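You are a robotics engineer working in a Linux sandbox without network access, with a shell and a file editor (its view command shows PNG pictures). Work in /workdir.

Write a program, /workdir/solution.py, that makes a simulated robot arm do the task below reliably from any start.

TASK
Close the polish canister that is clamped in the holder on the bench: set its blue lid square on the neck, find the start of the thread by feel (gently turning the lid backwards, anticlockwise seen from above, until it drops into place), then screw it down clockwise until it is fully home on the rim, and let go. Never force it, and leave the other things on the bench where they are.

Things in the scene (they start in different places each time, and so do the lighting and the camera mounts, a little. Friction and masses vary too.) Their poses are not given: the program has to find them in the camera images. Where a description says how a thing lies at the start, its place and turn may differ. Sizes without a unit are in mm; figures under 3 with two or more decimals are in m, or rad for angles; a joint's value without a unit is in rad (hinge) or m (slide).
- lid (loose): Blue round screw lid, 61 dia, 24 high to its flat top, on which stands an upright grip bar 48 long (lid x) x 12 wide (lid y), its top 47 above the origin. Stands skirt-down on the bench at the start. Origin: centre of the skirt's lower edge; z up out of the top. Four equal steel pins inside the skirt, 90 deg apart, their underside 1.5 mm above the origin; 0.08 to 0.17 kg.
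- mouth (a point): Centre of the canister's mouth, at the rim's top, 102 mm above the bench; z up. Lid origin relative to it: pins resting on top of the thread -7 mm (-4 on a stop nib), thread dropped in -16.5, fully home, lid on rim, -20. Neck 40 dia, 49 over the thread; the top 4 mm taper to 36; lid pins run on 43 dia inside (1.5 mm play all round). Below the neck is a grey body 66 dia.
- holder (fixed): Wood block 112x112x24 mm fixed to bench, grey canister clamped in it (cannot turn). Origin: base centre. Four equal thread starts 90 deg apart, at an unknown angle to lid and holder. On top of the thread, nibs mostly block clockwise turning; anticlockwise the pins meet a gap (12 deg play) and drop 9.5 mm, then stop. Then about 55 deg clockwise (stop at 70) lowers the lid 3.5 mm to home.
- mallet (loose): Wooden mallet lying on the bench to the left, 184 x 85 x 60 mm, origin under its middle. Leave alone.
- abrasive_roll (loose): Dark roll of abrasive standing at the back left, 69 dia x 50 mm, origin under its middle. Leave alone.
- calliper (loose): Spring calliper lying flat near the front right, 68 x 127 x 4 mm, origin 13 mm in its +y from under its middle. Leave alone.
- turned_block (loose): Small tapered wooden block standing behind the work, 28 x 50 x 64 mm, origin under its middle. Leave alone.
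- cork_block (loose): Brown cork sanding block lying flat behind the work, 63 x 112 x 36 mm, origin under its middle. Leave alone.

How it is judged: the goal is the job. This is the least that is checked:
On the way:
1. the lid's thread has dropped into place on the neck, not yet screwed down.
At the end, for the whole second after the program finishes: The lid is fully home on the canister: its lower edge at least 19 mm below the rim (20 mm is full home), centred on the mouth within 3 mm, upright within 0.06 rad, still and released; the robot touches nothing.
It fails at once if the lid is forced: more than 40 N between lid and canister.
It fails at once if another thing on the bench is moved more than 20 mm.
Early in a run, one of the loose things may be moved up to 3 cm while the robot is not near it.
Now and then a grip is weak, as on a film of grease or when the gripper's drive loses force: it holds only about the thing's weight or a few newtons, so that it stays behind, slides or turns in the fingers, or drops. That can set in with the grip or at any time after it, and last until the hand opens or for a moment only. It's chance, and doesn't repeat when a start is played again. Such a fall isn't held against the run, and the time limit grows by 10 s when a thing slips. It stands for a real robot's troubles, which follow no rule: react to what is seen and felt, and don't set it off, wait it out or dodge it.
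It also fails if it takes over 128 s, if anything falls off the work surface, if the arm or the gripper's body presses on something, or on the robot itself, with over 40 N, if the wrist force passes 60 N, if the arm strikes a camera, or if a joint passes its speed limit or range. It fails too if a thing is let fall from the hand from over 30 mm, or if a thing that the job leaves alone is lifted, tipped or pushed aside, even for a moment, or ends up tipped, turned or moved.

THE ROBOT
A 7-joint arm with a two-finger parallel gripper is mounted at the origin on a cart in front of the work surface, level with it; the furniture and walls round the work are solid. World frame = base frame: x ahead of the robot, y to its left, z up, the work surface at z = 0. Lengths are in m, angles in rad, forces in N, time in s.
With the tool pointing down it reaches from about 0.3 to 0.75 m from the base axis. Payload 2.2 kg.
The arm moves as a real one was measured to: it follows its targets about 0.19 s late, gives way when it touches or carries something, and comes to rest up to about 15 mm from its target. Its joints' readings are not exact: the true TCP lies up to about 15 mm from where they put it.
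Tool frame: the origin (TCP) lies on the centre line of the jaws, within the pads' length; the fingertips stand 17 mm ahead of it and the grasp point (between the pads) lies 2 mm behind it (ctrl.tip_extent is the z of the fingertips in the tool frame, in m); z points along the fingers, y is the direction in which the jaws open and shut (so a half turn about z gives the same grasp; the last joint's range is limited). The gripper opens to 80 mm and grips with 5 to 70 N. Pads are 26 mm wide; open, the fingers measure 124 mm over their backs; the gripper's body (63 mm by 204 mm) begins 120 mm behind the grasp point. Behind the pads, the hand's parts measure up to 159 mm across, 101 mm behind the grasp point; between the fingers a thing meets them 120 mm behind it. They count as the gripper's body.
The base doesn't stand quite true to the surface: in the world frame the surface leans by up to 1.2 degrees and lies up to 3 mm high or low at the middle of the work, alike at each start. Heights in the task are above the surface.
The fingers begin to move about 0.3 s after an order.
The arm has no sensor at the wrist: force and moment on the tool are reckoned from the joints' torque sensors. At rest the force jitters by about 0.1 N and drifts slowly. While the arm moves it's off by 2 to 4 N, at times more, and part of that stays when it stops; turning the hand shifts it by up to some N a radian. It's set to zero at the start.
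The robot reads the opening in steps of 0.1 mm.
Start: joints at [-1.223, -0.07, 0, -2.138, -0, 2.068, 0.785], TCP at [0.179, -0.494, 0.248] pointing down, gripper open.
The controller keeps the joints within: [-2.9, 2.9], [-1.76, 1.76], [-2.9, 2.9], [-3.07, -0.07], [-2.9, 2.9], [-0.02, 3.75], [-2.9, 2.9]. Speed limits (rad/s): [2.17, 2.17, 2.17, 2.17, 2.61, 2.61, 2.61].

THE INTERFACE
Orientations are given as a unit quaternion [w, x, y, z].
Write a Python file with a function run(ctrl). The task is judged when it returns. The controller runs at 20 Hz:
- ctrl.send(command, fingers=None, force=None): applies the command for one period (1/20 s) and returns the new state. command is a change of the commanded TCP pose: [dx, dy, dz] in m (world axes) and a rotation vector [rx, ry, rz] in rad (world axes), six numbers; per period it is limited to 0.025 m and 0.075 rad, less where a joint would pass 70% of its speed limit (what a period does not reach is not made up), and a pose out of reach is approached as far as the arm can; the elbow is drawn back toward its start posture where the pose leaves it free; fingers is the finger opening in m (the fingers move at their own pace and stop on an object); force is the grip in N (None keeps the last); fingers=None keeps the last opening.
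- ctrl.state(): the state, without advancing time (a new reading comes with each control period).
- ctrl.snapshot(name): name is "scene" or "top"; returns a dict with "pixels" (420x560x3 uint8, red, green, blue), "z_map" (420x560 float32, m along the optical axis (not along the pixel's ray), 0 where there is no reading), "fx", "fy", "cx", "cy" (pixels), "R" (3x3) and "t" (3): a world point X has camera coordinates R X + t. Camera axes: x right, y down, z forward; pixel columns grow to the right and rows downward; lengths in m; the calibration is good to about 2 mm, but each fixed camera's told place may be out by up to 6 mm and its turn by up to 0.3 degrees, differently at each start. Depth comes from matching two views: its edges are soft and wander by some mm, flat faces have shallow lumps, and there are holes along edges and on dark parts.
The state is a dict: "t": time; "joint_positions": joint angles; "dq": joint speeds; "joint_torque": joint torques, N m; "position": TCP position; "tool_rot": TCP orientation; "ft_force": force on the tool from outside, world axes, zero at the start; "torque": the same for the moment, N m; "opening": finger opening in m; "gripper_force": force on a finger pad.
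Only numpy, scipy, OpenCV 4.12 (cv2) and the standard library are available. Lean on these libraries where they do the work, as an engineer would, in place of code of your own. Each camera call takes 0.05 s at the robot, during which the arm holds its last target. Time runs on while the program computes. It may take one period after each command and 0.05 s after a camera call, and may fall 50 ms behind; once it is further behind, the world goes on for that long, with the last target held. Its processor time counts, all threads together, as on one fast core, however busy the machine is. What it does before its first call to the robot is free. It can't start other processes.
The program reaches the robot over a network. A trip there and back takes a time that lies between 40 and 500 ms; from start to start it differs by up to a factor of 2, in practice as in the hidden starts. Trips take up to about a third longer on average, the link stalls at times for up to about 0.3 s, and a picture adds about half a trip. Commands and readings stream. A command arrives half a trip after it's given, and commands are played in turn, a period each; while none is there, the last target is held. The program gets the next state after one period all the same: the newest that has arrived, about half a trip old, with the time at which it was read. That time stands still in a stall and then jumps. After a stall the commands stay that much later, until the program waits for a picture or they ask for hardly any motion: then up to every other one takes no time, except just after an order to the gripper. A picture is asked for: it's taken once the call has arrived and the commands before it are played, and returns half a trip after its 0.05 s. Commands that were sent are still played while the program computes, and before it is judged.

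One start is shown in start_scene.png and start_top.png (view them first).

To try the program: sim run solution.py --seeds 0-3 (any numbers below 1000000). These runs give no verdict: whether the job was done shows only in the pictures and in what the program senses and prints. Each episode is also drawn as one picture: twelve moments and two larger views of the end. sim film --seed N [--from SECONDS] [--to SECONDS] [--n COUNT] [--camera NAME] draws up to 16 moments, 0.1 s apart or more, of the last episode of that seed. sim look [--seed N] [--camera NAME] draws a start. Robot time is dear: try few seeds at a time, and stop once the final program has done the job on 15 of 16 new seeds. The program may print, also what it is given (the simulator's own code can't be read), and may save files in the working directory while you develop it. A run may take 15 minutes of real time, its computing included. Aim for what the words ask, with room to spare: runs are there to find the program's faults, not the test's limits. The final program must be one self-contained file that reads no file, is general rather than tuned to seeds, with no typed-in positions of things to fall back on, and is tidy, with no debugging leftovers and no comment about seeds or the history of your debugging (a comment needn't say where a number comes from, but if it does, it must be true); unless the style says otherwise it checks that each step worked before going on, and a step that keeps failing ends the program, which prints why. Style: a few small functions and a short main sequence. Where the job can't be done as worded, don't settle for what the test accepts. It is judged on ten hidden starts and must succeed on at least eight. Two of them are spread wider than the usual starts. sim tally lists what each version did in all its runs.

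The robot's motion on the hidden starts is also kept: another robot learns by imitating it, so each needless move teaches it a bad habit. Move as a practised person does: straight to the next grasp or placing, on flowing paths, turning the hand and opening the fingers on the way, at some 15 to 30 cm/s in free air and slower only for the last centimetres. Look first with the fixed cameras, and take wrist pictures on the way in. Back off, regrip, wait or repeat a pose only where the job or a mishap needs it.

View /workdir/start_scene.png

View /workdir/start_top.png

```bash
cd /workdir; ls -la; sim --help; sim run --help; sim film --help; sim look --help; nproc; python3 -c "import numpy,scipy,cv2;print(numpy.__version__,scipy.__version__,cv2.__version__)"; python3 -c "import matplotlib"
```

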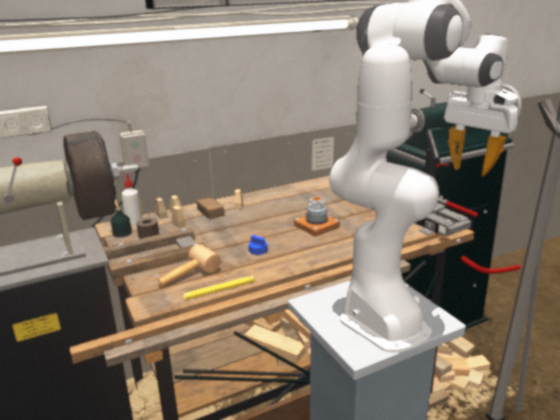

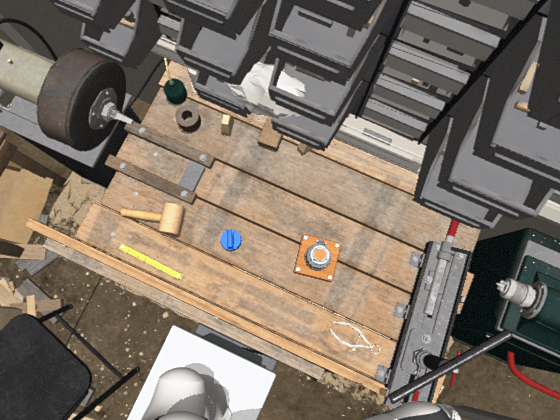

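```text
total 788
drwxr-xr-x  3 agent agent   4096 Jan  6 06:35 .
drwxr-xr-x 23 root  root    4096 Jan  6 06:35 ..
drwxr-xr-x  2 agent agent   4096 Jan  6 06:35 pics
-rw-r--r--  1 agent agent 331585 Jan  1  1970 start_scene.png
-rw-r--r--  1 agent agent 460769 Jan  1  1970 start_top.png
usage: sim [-h] {run,look,film,tally} ...

positional arguments:
  {run,look,film,tally}

options:
  -h, --help            show this help message and exit
usage: sim run [-h] [--seeds SEEDS] [--film] program

positional arguments:
  program

options:
  -h, --help     show this help message and exit
  --seeds SEEDS
  --film
usage: sim film [-h] [--seed SEED] [--from START] [--to STOP] [--n N]
                [--camera CAMERA]

options:
  -h, --help       show this help message and exit
  --seed SEED
  --from START
  --to STOP
  --n N
  --camera CAMERA
usage: sim look [-h] [--seed SEED] [--camera CAMERA]

options:
  -h, --help       show this help message and exit
  --seed SEED
  --camera CAMERA
4
2.3.5 1.16.1 4.12.0
Traceback (most recent call last):
  File "<string>", line 1, in <module>
    import matplotlib
ModuleNotFoundError: No module named 'matplotlib'
```

```bash
cd /workdir; mkdir -p dev; cat > dev/probe.py <<'E'
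import numpy as np, pickle, time, os
def run(ctrl):
    print([a for a in dir(ctrl) if not a.startswith('_')], ctrl.tip_extent)
    s=ctrl.state(); print(s)
    out=[]
    for n in ['top','scene','top','scene','top']:
        out.append((n,ctrl.snapshot(n))); print(ctrl.state()['t'])
    try:
        ctrl.snapshot('wrist')
    except Exception as e: print(e)
    k=len([f for f in os.listdir('.') if f.startswith('snap')])
    pickle.dump(out,open('snap%d.pkl'%k,'wb'))
E
sim run dev/probe.py --seeds 0-3; ls . pics
```

```text
seed 0: ran (3.47 s)
  peaks (forces smoothed over 0.04 s; joint_speed as a share of its limit): {'wrist_N': 0.07, 'joint_speed': 0.0}
  printed:
    ['Unreachable', 'send', 'snapshot', 'state', 'tip_extent'] 0.017
    {'t': 0.0, 'joint_positions': array([-1.22300438e+00, -6.63986170e-02,  2.60478721e-05, -2.13756430e+00,
           -8.91380009e-08,  2.06782652e+00,  7.85008621e-01]), 'dq': array([-0.00260701, -0.00124619, -0.00231898, -0.0001782 ,  0.00141738,
            0.00311716,  0.0003201 ]), 'joint_torque': array([ -0.54958927, -28.11139131,  -0.59566626,  22.97112371,
             0.5501789 ,   2.47685643,   0.08294011]), 'position': array([ 0.17889969, -0.49343841,  0.24634741]), 'tool_rot': array([-0.00095774,  0.81879039, -0.57409015, -0.00136757]), 'ft_force': array([0., 0., 0.]), 'torque': array([-0.00150537, -0.00097373, -0.00226432]), 'gripper_force': 0.0, 'opening': 0.080504}
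    0.2667
    0.7167
    1.1
    1.5333
    1.9
    cameras: scene, top
seed 1: ran (4.63 s)
  peaks (forces smoothed over 0.04 s; joint_speed as a share of its limit): {'wrist_N': 0.07, 'joint_speed': 0.0}
  printed:
    ['Unreachable', 'send', 'snapshot', 'state', 'tip_extent'] 0.017
    {'t': 0.0, 'joint_positions': array([-1.22299900e+00, -6.63936818e-02,  1.85379604e-05, -2.13756966e+00,
            1.43206861e-06,  2.06784076e+00,  7.84997977e-01]), 'dq': array([-0.00225265, -0.00034623,  0.00230441,  0.00191821,  0.00172157,
            0.00127773,  0.00101436]), 'joint_torque': array([ -0.54430511, -28.07207214,  -0.5767641 ,  23.01792879,
             0.58520392,   2.49195775,   0.08232448]), 'position': array([ 0.17889954, -0.49344016,  0.24634358]), 'tool_rot': array([-0.00095737,  0.81879264, -0.57408696, -0.00136542]), 'ft_force': array([0., 0., 0.]), 'torque': array([ 0.00223445, -0.00511233,  0.00151253]), 'gripper_force': 0.0, 'opening': 0.080504}
    0.425
    1.075
    1.6917
    2.3083
    2.9167
    cameras: scene, top
seed 2: ran (3.91 s)
  peaks (forces smoothed over 0.04 s; joint_speed as a share of its limit): {'wrist_N': 0.07, 'joint_speed': 0.0}
  printed:
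    ['Unreachable', 'send', 'snapshot', 'state', 'tip_extent'] 0.017
    {'t': 0.0, 'joint_positions': array([-1.22299175e+00, -6.63934975e-02,  2.20013979e-05, -2.13756480e+00,
           -4.42672179e-06,  2.06784508e+00,  7.85001566e-01]), 'dq': array([ 1.32692786e-03,  6.20647836e-04,  1.14021727e-03, -1.94486810e-03,
            1.42241467e-03,  4.12440079e-05,  2.65280195e-04]), 'joint_torque': array([ -0.55029861, -28.10816268,  -0.63552971,  22.97069483,
             0.56095081,   2.47952496,   0.04041021]), 'position': array([ 0.17890471, -0.49344174,  0.24634611]), 'tool_rot': array([-0.00095258,  0.81879549, -0.5740829 , -0.00136329]), 'ft_force': array([0., 0., 0.]), 'torque': array([ 0.00056274,  0.00293585, -0.00159897]), 'gripper_force': 0.0, 'opening': 0.080504}
    0.3083
    0.7917
    1.275
    1.8167
    2.3083
    cameras: scene, top
seed 3: ran (3.72 s)
  peaks (forces smoothed over 0.04 s; joint_speed as a share of its limit): {'wrist_N': 0.07, 'joint_speed': 0.0}
  printed:
    ['Unreachable', 'send', 'snapshot', 'state', 'tip_extent'] 0.017
    {'t': 0.0, 'joint_positions': array([-1.22299697e+00, -6.63944664e-02,  1.66228556e-05, -2.13756542e+00,
            8.67975626e-06,  2.06783792e+00,  7.85003264e-01]), 'dq': array([ 6.19910596e-05,  1.09891781e-03, -7.90256585e-04, -1.38064416e-03,
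            2.48366620e-04, -2.03617724e-03, -5.07386706e-05]), 'joint_torque': array([ -0.5103794 , -28.09137204,  -0.61500161,  22.93478649,
             0.55992858,   2.5023468 ,   0.09053056]), 'position': array([ 0.17890142, -0.4934405 ,  0.24634571]), 'tool_rot': array([-0.00095939,  0.81879016, -0.5740905 , -0.00136266]), 'ft_force': array([0., 0., 0.]), 'torque': array([-0.00148713, -0.00206737, -0.00316137]), 'gripper_force': 0.0, 'opening': 0.080504}
    0.325
    0.7583
    1.15
    1.6833
    2.1583
    cameras: scene, top
4 run
.:
dev
pics
snap0.pkl
snap1.pkl
snap2.pkl
snap3.pkl
start_scene.png
start_top.png

pics:
```

```bash
cd /workdir; mv snap*.pkl dev/; cat > dev/v.py <<'E'
import numpy as np,pickle,cv2
np.set_printoptions(precision=4,suppress=True)
def cloud(s):
    v,u=np.indices(s['z_map'].shape); z=s['z_map']
    P=np.stack([(u-s['cx'])/s['fx']*z,(v-s['cy'])/s['fy']*z,z],-1)
    return (P-s['t'])@s['R']
def proj(s,X):
    c=s['R']@X+s['t']; return np.array([s['fx']*c[0]/c[2]+s['cx'],s['fy']*c[1]/c[2]+s['cy']])
if __name__=='__main__':
  rows=[]
  for k in range(4):
    o=pickle.load(open(f'dev/snap{k}.pkl','rb'))
    for n,s in o[:2]: print(n,s['fx'],s['fy'],s['cx'],s['cy'],-s['R'].T@s['t'],s['R'][2],s.keys())
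    print(np.nanstd(o[0][1]['z_map']-o[2][1]['z_map']), np.median(abs(o[0][1]['z_map']-o[2][1]['z_map'])), np.std(o[0][1]['pixels'].astype(float)-o[2][1]['pixels']))
    s=o[0][1]; hsv=cv2.cvtColor(s['pixels'],cv2.COLOR_RGB2HSV); W=cloud(s)
    m=cv2.inRange(hsv,(100,150,60),(130,255,255))>0
    lid=np.median(W[m&(s['z_map']>0)],0)
    mm=(W[...,2]>.07)&(W[...,2]<.12)&(abs(W[...,0]-.5)<.15)&(abs(W[...,1])<.25)
    can=np.median(W[mm],0); print(lid,can)
    row=[]
    for n,s in o[:2]:
      W=cloud(s)
      for X in (lid,can-[0,0,.04]):
        u,v=proj(s,X).astype(int); r=30
        row.append(cv2.resize(s['pixels'][v-r:v+r,u-r:u+r,::-1],None,fx=4,fy=4,interpolation=cv2.INTER_NEAREST))
        h=cv2.applyColorMap(np.clip((W[v-r:v+r,u-r:u+r,2]+.01)/.125*255,0,255).astype('u1'),cv2.COLORMAP_TURBO); h[s['z_map'][v-r:v+r,u-r:u+r]==0]=0
        row.append(cv2.resize(h,None,fx=4,fy=4,interpolation=cv2.INTER_NEAREST))
    rows.append(np.hstack(row))
  cv2.imwrite('dev/a.png',np.vstack(rows))
  cv2.imwrite('dev/b.png',np.vstack([np.hstack([pickle.load(open(f'dev/snap{k}.pkl','rb'))[j][1]['pixels'][...,::-1] for k in range(4)]) for j in (0,1)]))
E
python3 dev/v.py
```

View /workdir/dev/a.png

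View /workdir/dev/b.png

```text
top 482.42841501762956 482.42841501762956 275.72971266308133 205.41312292251098 [ 0.3322 -0.0889  1.3742] [ 0.1708  0.0952 -0.9807] dict_keys(['pixels', 'z_map', 'fx', 'fy', 'cx', 'cy', 'R', 't'])
scene 503.05474552314695 503.05474552314695 273.7604387226892 209.30304036767194 [-0.8395  0.6587  0.7174] [ 0.8294 -0.3998 -0.3902] dict_keys(['pixels', 'z_map', 'fx', 'fy', 'cx', 'cy', 'R', 't'])
0.3471847 0.0026654303 2.73678375672105
[0.5579 0.134  0.0273] [ 0.5104 -0.1497  0.0922]
top 482.42841501762956 482.42841501762956 275.72971266308133 205.41312292251098 [ 0.3332 -0.1079  1.3932] [ 0.1532  0.0993 -0.9832] dict_keys(['pixels', 'z_map', 'fx', 'fy', 'cx', 'cy', 'R', 't'])
scene 503.05474552314695 503.05474552314695 273.7604387226892 209.30304036767194 [-0.8348  0.6699  0.7305] [ 0.8375 -0.3867 -0.386 ] dict_keys(['pixels', 'z_map', 'fx', 'fy', 'cx', 'cy', 'R', 't'])
0.35339898 0.0026949048 2.7926383393780605
[0.4798 0.1581 0.0289] [ 0.4592 -0.2284  0.0935]
top 482.42841501762956 482.42841501762956 275.72971266308133 205.41312292251098 [ 0.332  -0.0995  1.3695] [ 0.1463  0.0906 -0.9851] dict_keys(['pixels', 'z_map', 'fx', 'fy', 'cx', 'cy', 'R', 't'])
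scene 503.05474552314695 503.05474552314695 273.7604387226892 209.30304036767194 [-0.8234  0.6771  0.7206] [ 0.8369 -0.3858 -0.3882] dict_keys(['pixels', 'z_map', 'fx', 'fy', 'cx', 'cy', 'R', 't'])
0.3547345 0.0026801825 2.8780863918268142
[0.4444 0.2002 0.028 ] [ 0.5522 -0.0711  0.0922]
top 482.42841501762956 482.42841501762956 275.72971266308133 205.41312292251098 [ 0.3179 -0.1075  1.3981] [ 0.1663  0.0983 -0.9812] dict_keys(['pixels', 'z_map', 'fx', 'fy', 'cx', 'cy', 'R', 't'])
scene 503.05474552314695 503.05474552314695 273.7604387226892 209.30304036767194 [-0.8443  0.6583  0.7259] [ 0.8321 -0.3919 -0.3924] dict_keys(['pixels', 'z_map', 'fx', 'fy', 'cx', 'cy', 'R', 't'])
0.37178737 0.0028477907 2.868844094686929
[0.584  0.0928 0.0302] [ 0.5232 -0.1298  0.0954]
```

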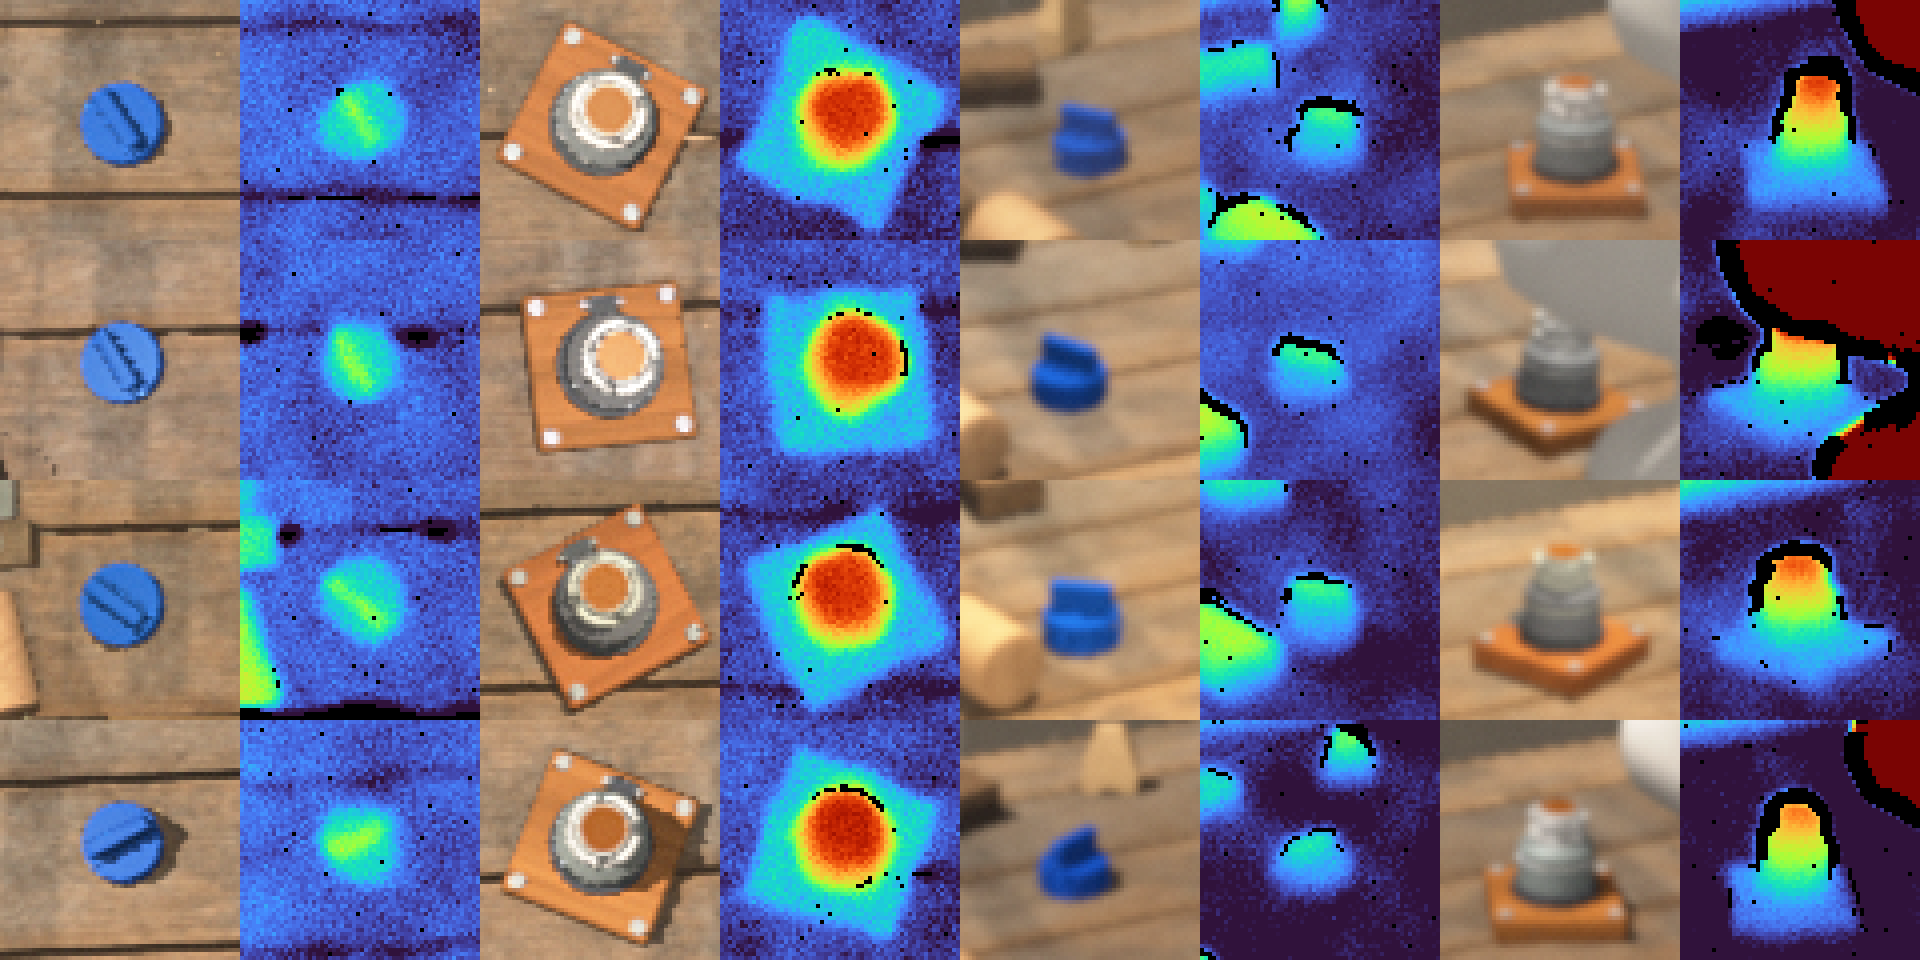

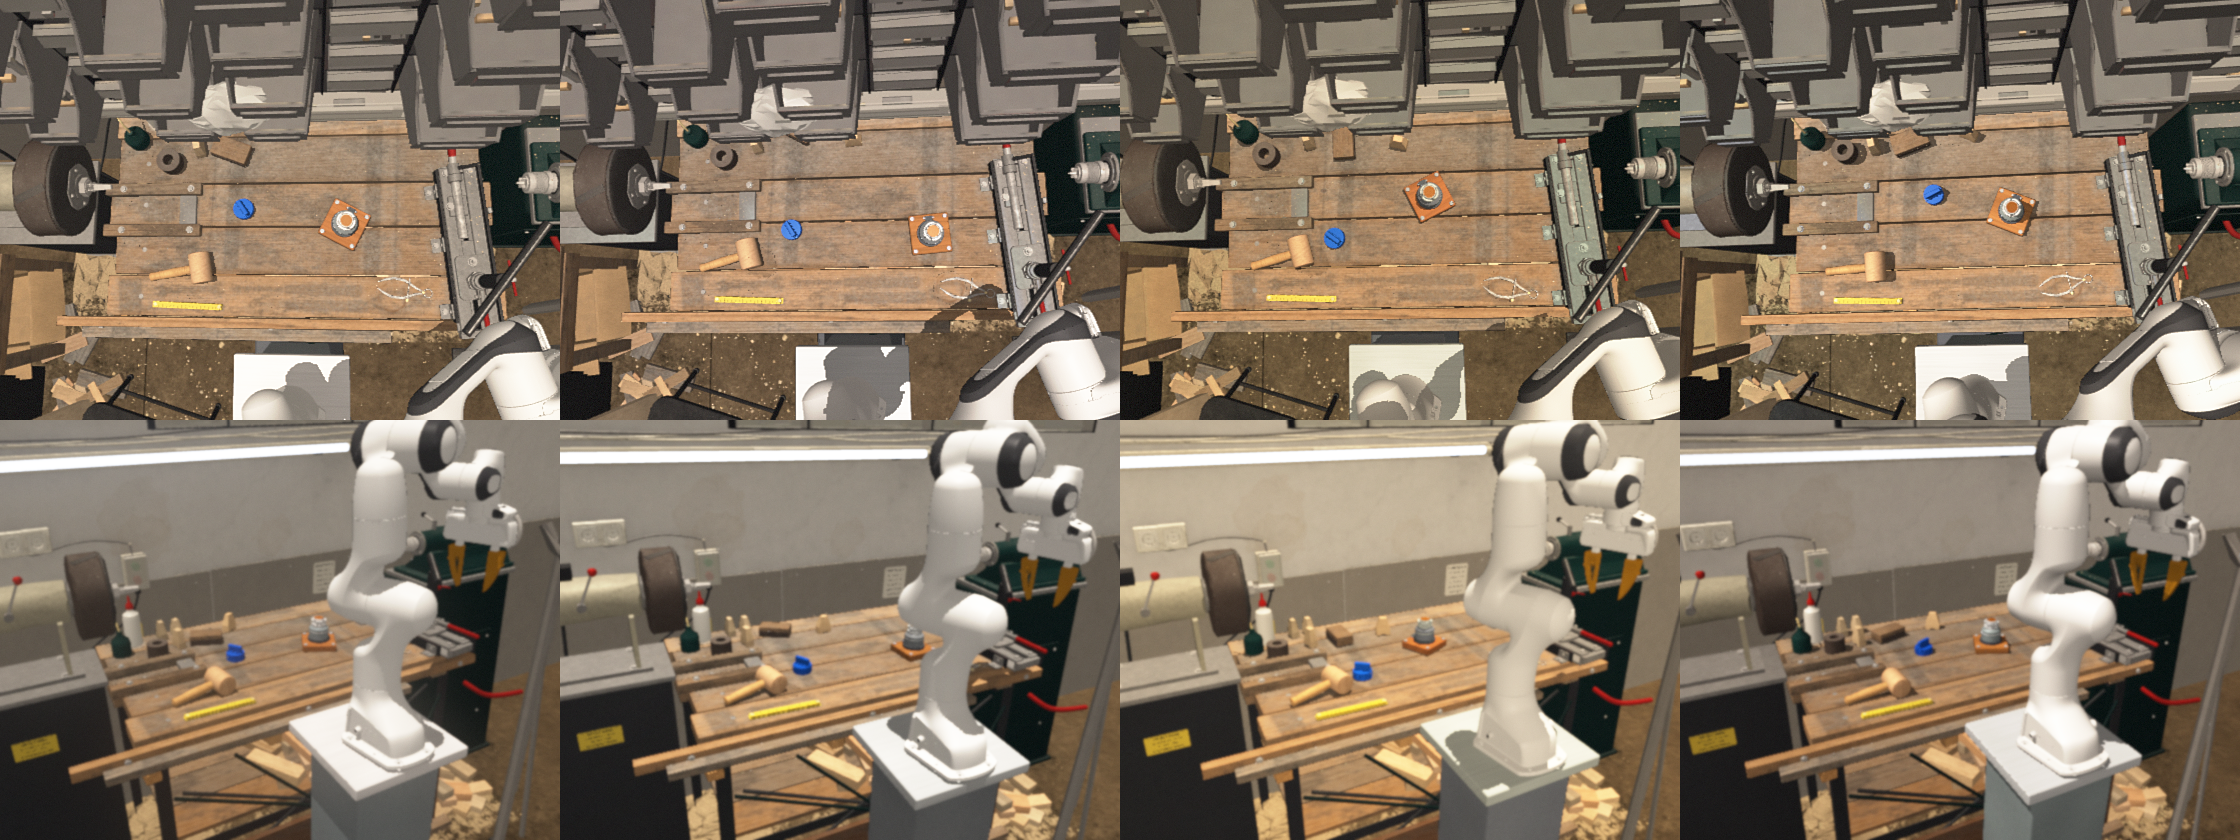

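```bash
cd /workdir; cat > dev/v2.py <<'E'
import sys; sys.path.insert(0,'dev')
from v import *
rows=[]
for k in range(4):
    o=pickle.load(open(f'dev/snap{k}.pkl','rb')); row=[]
    for n,s in o[:4]:
        W=cloud(s); m=(s['z_map']>0)&(abs(W[...,0]-.52)<.17)&(abs(W[...,1])<.33)&(abs(W[...,2])<.02)
        P=W[m]; A=np.c_[P[:,0]-.5,P[:,1],np.ones(len(P))]; ok=np.ones(len(P),bool)
        for i in range(6):
            c=np.linalg.lstsq(A[ok],P[ok,2],rcond=None)[0]; r=P[:,2]-A@c; ok=abs(r)<2.2*r[ok].std()
        print(k,n,c,r[ok].std())
        h=W[...,2]-(c[0]*(W[...,0]-.5)+c[1]*W[...,1]+c[2])
        h=cv2.GaussianBlur(np.clip(h,-.012,.012),(0,0),1.5)
        im=cv2.applyColorMap(np.clip((h+.008)/.016*255,0,255).astype('u1'),cv2.COLORMAP_TURBO)
        row.append(im[110:340,100:460])
    rows.append(np.hstack(row))
cv2.imwrite('dev/a.png',np.vstack(rows))
s=o[0][1];W=cloud(s);ok=s['z_map']>0
for x in np.arange(.2,1.0,.05):
    print('%.2f'%x,' '.join('%5.2f'%(np.percentile(W[...,2][m],97) if (m:=ok&(abs(W[...,0]-x)<.025)&(abs(W[...,1]-y)<.05)).sum()>10 else np.nan) for y in np.arange(.6,-.75,-.1)))
E
python3 dev/v2.py
```

View /workdir/dev/a.png

```text
0 top [ 0.0152  0.0183 -0.0008] 0.003354057141077249
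0 scene [ 0.0109  0.0259 -0.0064] 0.0032960121367657576
0 top [ 0.0151  0.0183 -0.0007] 0.0033199983591921107
0 scene [ 0.0128  0.0198 -0.0071] 0.0028400190535122364
1 top [0.013  0.0115 0.0017] 0.0032640863283265645
1 scene [ 0.0156  0.019  -0.0032] 0.0029308032906055635
1 top [0.0116 0.0119 0.0014] 0.0034188324286137848
1 scene [ 0.0119  0.0158 -0.0028] 0.0030126265718729934
2 top [ 0.0086  0.0235 -0.0016] 0.00324962798870412
2 scene [ 0.0197  0.017  -0.0082] 0.0024601564355761856
2 top [ 0.0081  0.0239 -0.0015] 0.003312766113567952
2 scene [ 0.0202  0.0201 -0.0072] 0.002708001001147007
3 top [0.0148 0.0192 0.0011] 0.003297804109980942
3 scene [ 0.012   0.0152 -0.0126] 0.0027139477211147365
3 top [0.0151 0.0186 0.0014] 0.0033117517559917748
3 scene [ 0.0149  0.0215 -0.0123] 0.0027733407619941254
0.20 -0.01 -0.01 -0.02 -0.02 -0.02 -0.02 -0.02 -0.03  0.66  0.66  0.60  0.59   nan   nan
0.25 -0.00  0.01  0.01  0.01  0.01  0.00 -0.00  0.00 -0.00  0.61  0.59  0.53   nan   nan
0.30   nan  0.01  0.02  0.02  0.02  0.01  0.00  0.00  0.00 -0.00  0.56  0.44  0.03   nan
0.35   nan  0.01  0.03  0.07  0.05  0.01  0.00  0.00  0.00 -0.00  0.05  0.26  0.05 -0.19
0.40 -0.11  0.01  0.04  0.07  0.06  0.01  0.01  0.00  0.00  0.00  0.04  0.26   nan   nan
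0.45  0.36  0.36  0.01  0.02  0.01  0.01  0.01  0.02  0.02  0.00  0.04  0.26  0.26   nan
0.50  0.40  0.40  0.05  0.90  0.92  1.02  1.11  1.10  1.09  1.09  0.05  0.06  0.24  0.19
0.55  0.42  0.41  0.29  0.91  1.03  1.03  1.03  1.02  1.02  1.00  0.88  0.30  0.31  0.23
0.60  0.41  0.41  0.27  0.90  0.99  1.01  0.95  0.97  0.96  0.00  0.83  0.30  0.32   nan
0.65  0.40  0.40  0.05  0.04  0.02  0.01  0.01  0.01  0.01  0.00  0.07  0.07  0.18  0.21
0.70  0.21  0.02  0.06  0.06  0.05  0.01  0.01  0.01  0.01  0.01  0.07  0.05  0.16  0.16
0.75   nan  0.10  0.10  0.08  0.06  0.05  0.06  0.01  0.01  0.02  0.01  0.02  0.14  0.14
0.80   nan  0.10  0.09   nan   nan   nan  0.03  0.03  0.01  0.04   nan   nan  0.11  0.11
0.85   nan  0.04   nan   nan   nan   nan   nan   nan   nan   nan   nan   nan   nan   nan
0.90 -0.06   nan   nan   nan   nan   nan   nan   nan   nan   nan   nan   nan   nan -0.18
0.95   nan   nan   nan   nan   nan   nan   nan   nan   nan   nan   nan   nan   nan   nan
```

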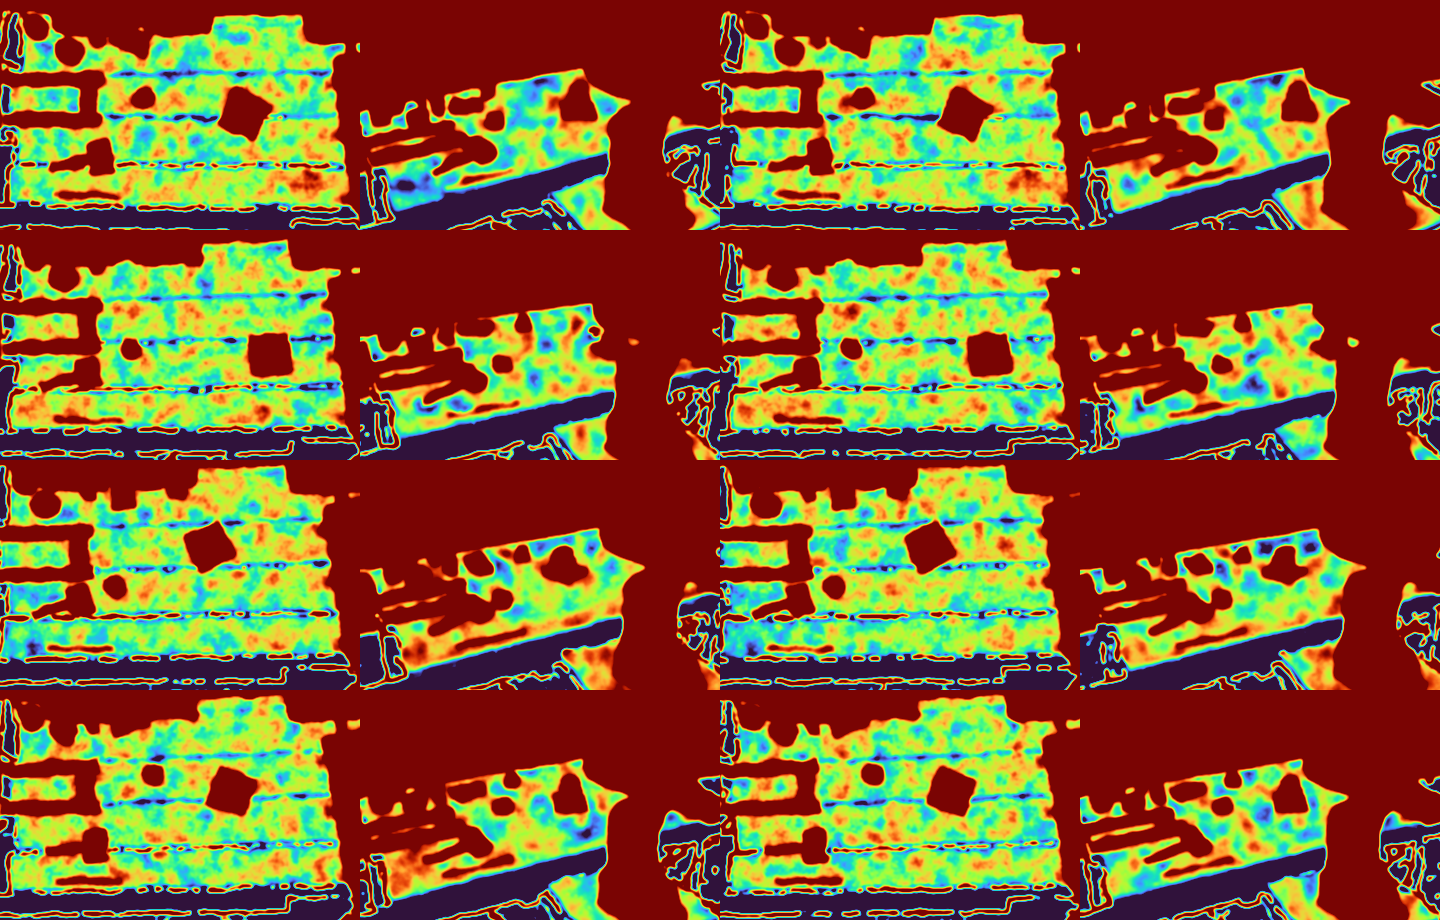

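```bash
cd /workdir; cat > dev/per.py <<'E'
import numpy as np, cv2
from scipy import ndimage
from scipy.optimize import least_squares
from scipy.spatial.transform import Rotation as Rot
def rays(s):
    v,u=np.indices(s['z_map'].shape)
    return np.stack([(u-s['cx'])/s['fx'],(v-s['cy'])/s['fy'],np.ones(u.shape)],-1)@s['R']
def eye(s): return -s['R'].T@s['t']
def cloud(s): return eye(s)+rays(s)*s['z_map'][...,None]
def proj(s,X):
    c=np.asarray(X)@s['R'].T+s['t']; return c[...,:2]/c[...,2:]*[s['fx'],s['fy']]+[s['cx'],s['cy']]
def bench(s,W):
    m=(s['z_map']>0)&(abs(W[...,0]-.52)<.17)&(abs(W[...,1])<.33)&(abs(W[...,2])<.025)
    P=W[m]; A=np.c_[P[:,:2],np.ones(len(P))]; ok=np.ones(len(P),bool)
    for i in range(6):
        c=np.linalg.lstsq(A[ok],P[ok,2],rcond=None)[0]; r=P[:,2]-A@c; ok=abs(r)<2.2*r[ok].std()
    return c
def hit(s,uv,c,h):
    d=np.array([(uv[0]-s['cx'])/s['fx'],(uv[1]-s['cy'])/s['fy'],1])@s['R']; e=eye(s); n=np.array([-c[0],-c[1],1])
    return e+d*(c[2]+h-n@e)/(n@d)
def find(s):
    W=cloud(s); c=bench(s,W); H=W[...,2]-W[...,:2]@c[:2]-c[2]
    px=s['pixels'].astype('f4'); ok=(s['z_map']>0)&(abs(W[...,0]-.52)<.25)&(abs(W[...,1])<.4)
    blue=(px[...,2]-px[...,0])/(px.sum(-1)+30)
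    lab,n=ndimage.label((blue>.1)); k=np.bincount(lab[ok&(lab>0)]).argmax(); m=lab==k
    v,u=ndimage.center_of_mass(m); lid=hit(s,(u,v),c,.012); 
    inner=ndimage.binary_erosion(m,iterations=2); g=px[...,2]
    gx=cv2.Scharr(g,-1,1,0)[inner]; gy=cv2.Scharr(g,-1,0,1)[inner]
    a=np.angle(((gx+1j*gy)**2).sum())/2+np.pi/2
    d=hit(s,(u+np.cos(a),v+np.sin(a)),c,.012)-lid; yaw=np.arctan2(d[1],d[0])
    lab,n=ndimage.label(ok&(H>.08)&(H<.12)); k=np.bincount(lab[lab>0]).argmax(); top=ndimage.binary_fill_holes(lab==k)
    org=(px[...,0]-px[...,2])/(px.sum(-1)+30)
    lab,n=ndimage.label(top&(org>.12)); k=np.bincount(lab[lab>0]).argmax(); m=lab==k
    v,u=ndimage.center_of_mass(m); mouth=hit(s,(u,v),c,.102)
    return c,lid-[0,0,.012],yaw,mouth,m.sum(),np.median(H[m])
E
cat > dev/e1.py <<'E'
import pickle,os
class Arm:
    def __init__(s,ctrl):
        s.c=ctrl; s.s=ctrl.state(); s.p=s.s['position'].copy(); s.R=Rot.from_quat(s.s['tool_rot'],scalar_first=True); s.log=[]; s.pics=[]; s.tag=''
    def go(s,p,R,**k):
        s.s=s.c.send(np.r_[p-s.p,(R*s.R.inv()).as_rotvec()],**k); s.p=np.array(p); s.R=R
        s.log.append(dict(s.s,cp=s.p,cR=R.as_quat(),tag=s.tag))
    def move(s,p,R,T,lift=0,**k):
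        p0=s.p; R0=s.R; rv=(R*R0.inv()).as_rotvec(); n=int(T*20)
        for i in range(1,n+1):
            u=i/n; u=u*u*(3-2*u); s.go(p0+(p-p0)*u+[0,0,lift*np.sin(np.pi*u)],Rot.from_rotvec(rv*u)*R0,**k)
    def wait(s,T,**k):
        for i in range(int(T*20)): s.go(s.p,s.R,**k)
    def pic(s):
        for n in('scene','top'):
            x=s.c.snapshot(n); s.pics.append((s.tag,n,x,s.c.state()))
def down(y): return Rot.from_euler('xz',[np.pi,y])
def run(ctrl):
    a=Arm(ctrl); a.pic(); c,lid,yaw,mouth,_,_=find(a.pics[1][2]); yaw=(yaw+np.pi/2+.3)%np.pi-np.pi/2-.3
    print(lid,yaw,mouth)
    R=down(yaw)
    a.tag='fly';a.move(lid+[0,0,.09],R,3.5,lift=.06,fingers=.06); a.wait(1); a.pic()
    a.tag='corr';a.move(a.p+(lid+[0,0,.09]-a.s['position']),R,.5); a.wait(1); a.pic()
    a.tag='down'
    a.move(a.p-[0,0,.025],R,.5); a.wait(.5); f0=a.s['ft_force'][2]
    a.move(a.p-[0,0,.015],R,.5,fingers=.035); a.wait(.5)
    for i in range(60):
        a.go(a.p-[0,0,.0006],R)
        if a.s['ft_force'][2]-f0>7:break
    a.wait(.6);a.pic()
    a.tag='grip'; a.move(a.p+[0,0,.006],R,.3); a.wait(1.5,fingers=0,force=40); a.pic()
    a.tag='lift'; a.move(a.p+[0,0,.13],R,1); a.wait(.7); a.pic()
    R=down(-1.2); tgt=mouth+[0,0,.065]
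    a.tag='carry'; a.move(tgt,R,2); a.wait(1); a.pic()
    a.tag='corr2'; a.move(a.p+(tgt-a.s['position']),R,.5); a.wait(1); a.pic()
    a.tag='turn'; a.move(a.p,down(.3),2); a.wait(1); a.pic(); a.move(a.p,R,2); a.wait(1)
    a.tag='place'; f0=a.s['ft_force'][2]
    for i in range(100):
        a.go(a.p-[0,0,.0007],R)
        if a.s['ft_force'][2]-f0>8:break
    a.wait(1); a.pic()
    k=len([f for f in os.listdir('.') if f.startswith('log')])
    pickle.dump((a.log,a.pics),open('log%d.pkl'%k,'wb'))
E
cat dev/per.py dev/e1.py > dev/x.py
python3 - <<'E'
import sys; sys.path.insert(0,'dev')
from per import *; import pickle
np.set_printoptions(precision=4,suppress=True)
for k in range(4):
    for n,s in pickle.load(open(f'dev/snap{k}.pkl','rb'))[::2]: print(k,*find(s))
E
```

```text
0 [ 0.0151  0.0183 -0.0084] [0.5613 0.1376 0.0026] -2.596458634276778 [ 0.5131 -0.1513  0.0986] 106 0.10244508740440786
0 [ 0.0151  0.0183 -0.0082] [0.5612 0.1375 0.0028] -2.594761543701604 [ 0.5132 -0.1514  0.0987] 107 0.10164263650350501
0 [ 0.0118  0.0183 -0.0064] [0.5612 0.1376 0.0028] -2.5997187555516375 [ 0.5131 -0.1514  0.0989] 107 0.10054418197527601
1 [ 0.013   0.0115 -0.0048] [0.4813 0.1627 0.0033] -2.616046231586597 [ 0.4605 -0.2349  0.1005] 113 0.10041679744632422
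1 [ 0.0116  0.0119 -0.0044] [0.4813 0.1628 0.0031] -2.618582161998216 [ 0.4605 -0.2349  0.1001] 113 0.10049024058175297
1 [ 0.011   0.0117 -0.0038] [0.4813 0.1627 0.0033] -2.6147001627110384 [ 0.4605 -0.2349  0.1005] 113 0.10001445810607561
2 [ 0.0086  0.0235 -0.0059] [0.4456 0.2039 0.0027] -2.23805934009899 [ 0.5555 -0.0714  0.0992] 119 0.10166681808389397
2 [ 0.0081  0.0238 -0.0055] [0.4455 0.2038 0.0029] -2.2385178359251316 [ 0.5555 -0.0714  0.0993] 119 0.10236363531226217
2 [ 0.0086  0.0227 -0.0057] [0.4456 0.2039 0.0027] -2.2383600888589275 [ 0.5554 -0.0714  0.0994] 119 0.10300469547254631
3 [ 0.0148  0.0192 -0.0063] [0.5885 0.0965 0.0043] 2.002710619284492 [ 0.5273 -0.1291  0.101 ] 111 0.10472189758817764
3 [ 0.0151  0.0185 -0.0061] [0.5885 0.0965 0.0046] 1.9941132943204705 [ 0.5273 -0.1291  0.1015] 111 0.10326309704814594
3 [ 0.0154  0.0189 -0.0063] [0.5885 0.0965 0.0046] 1.9934737206100162 [ 0.5273 -0.1291  0.1014] 111 0.10332155367512097
```

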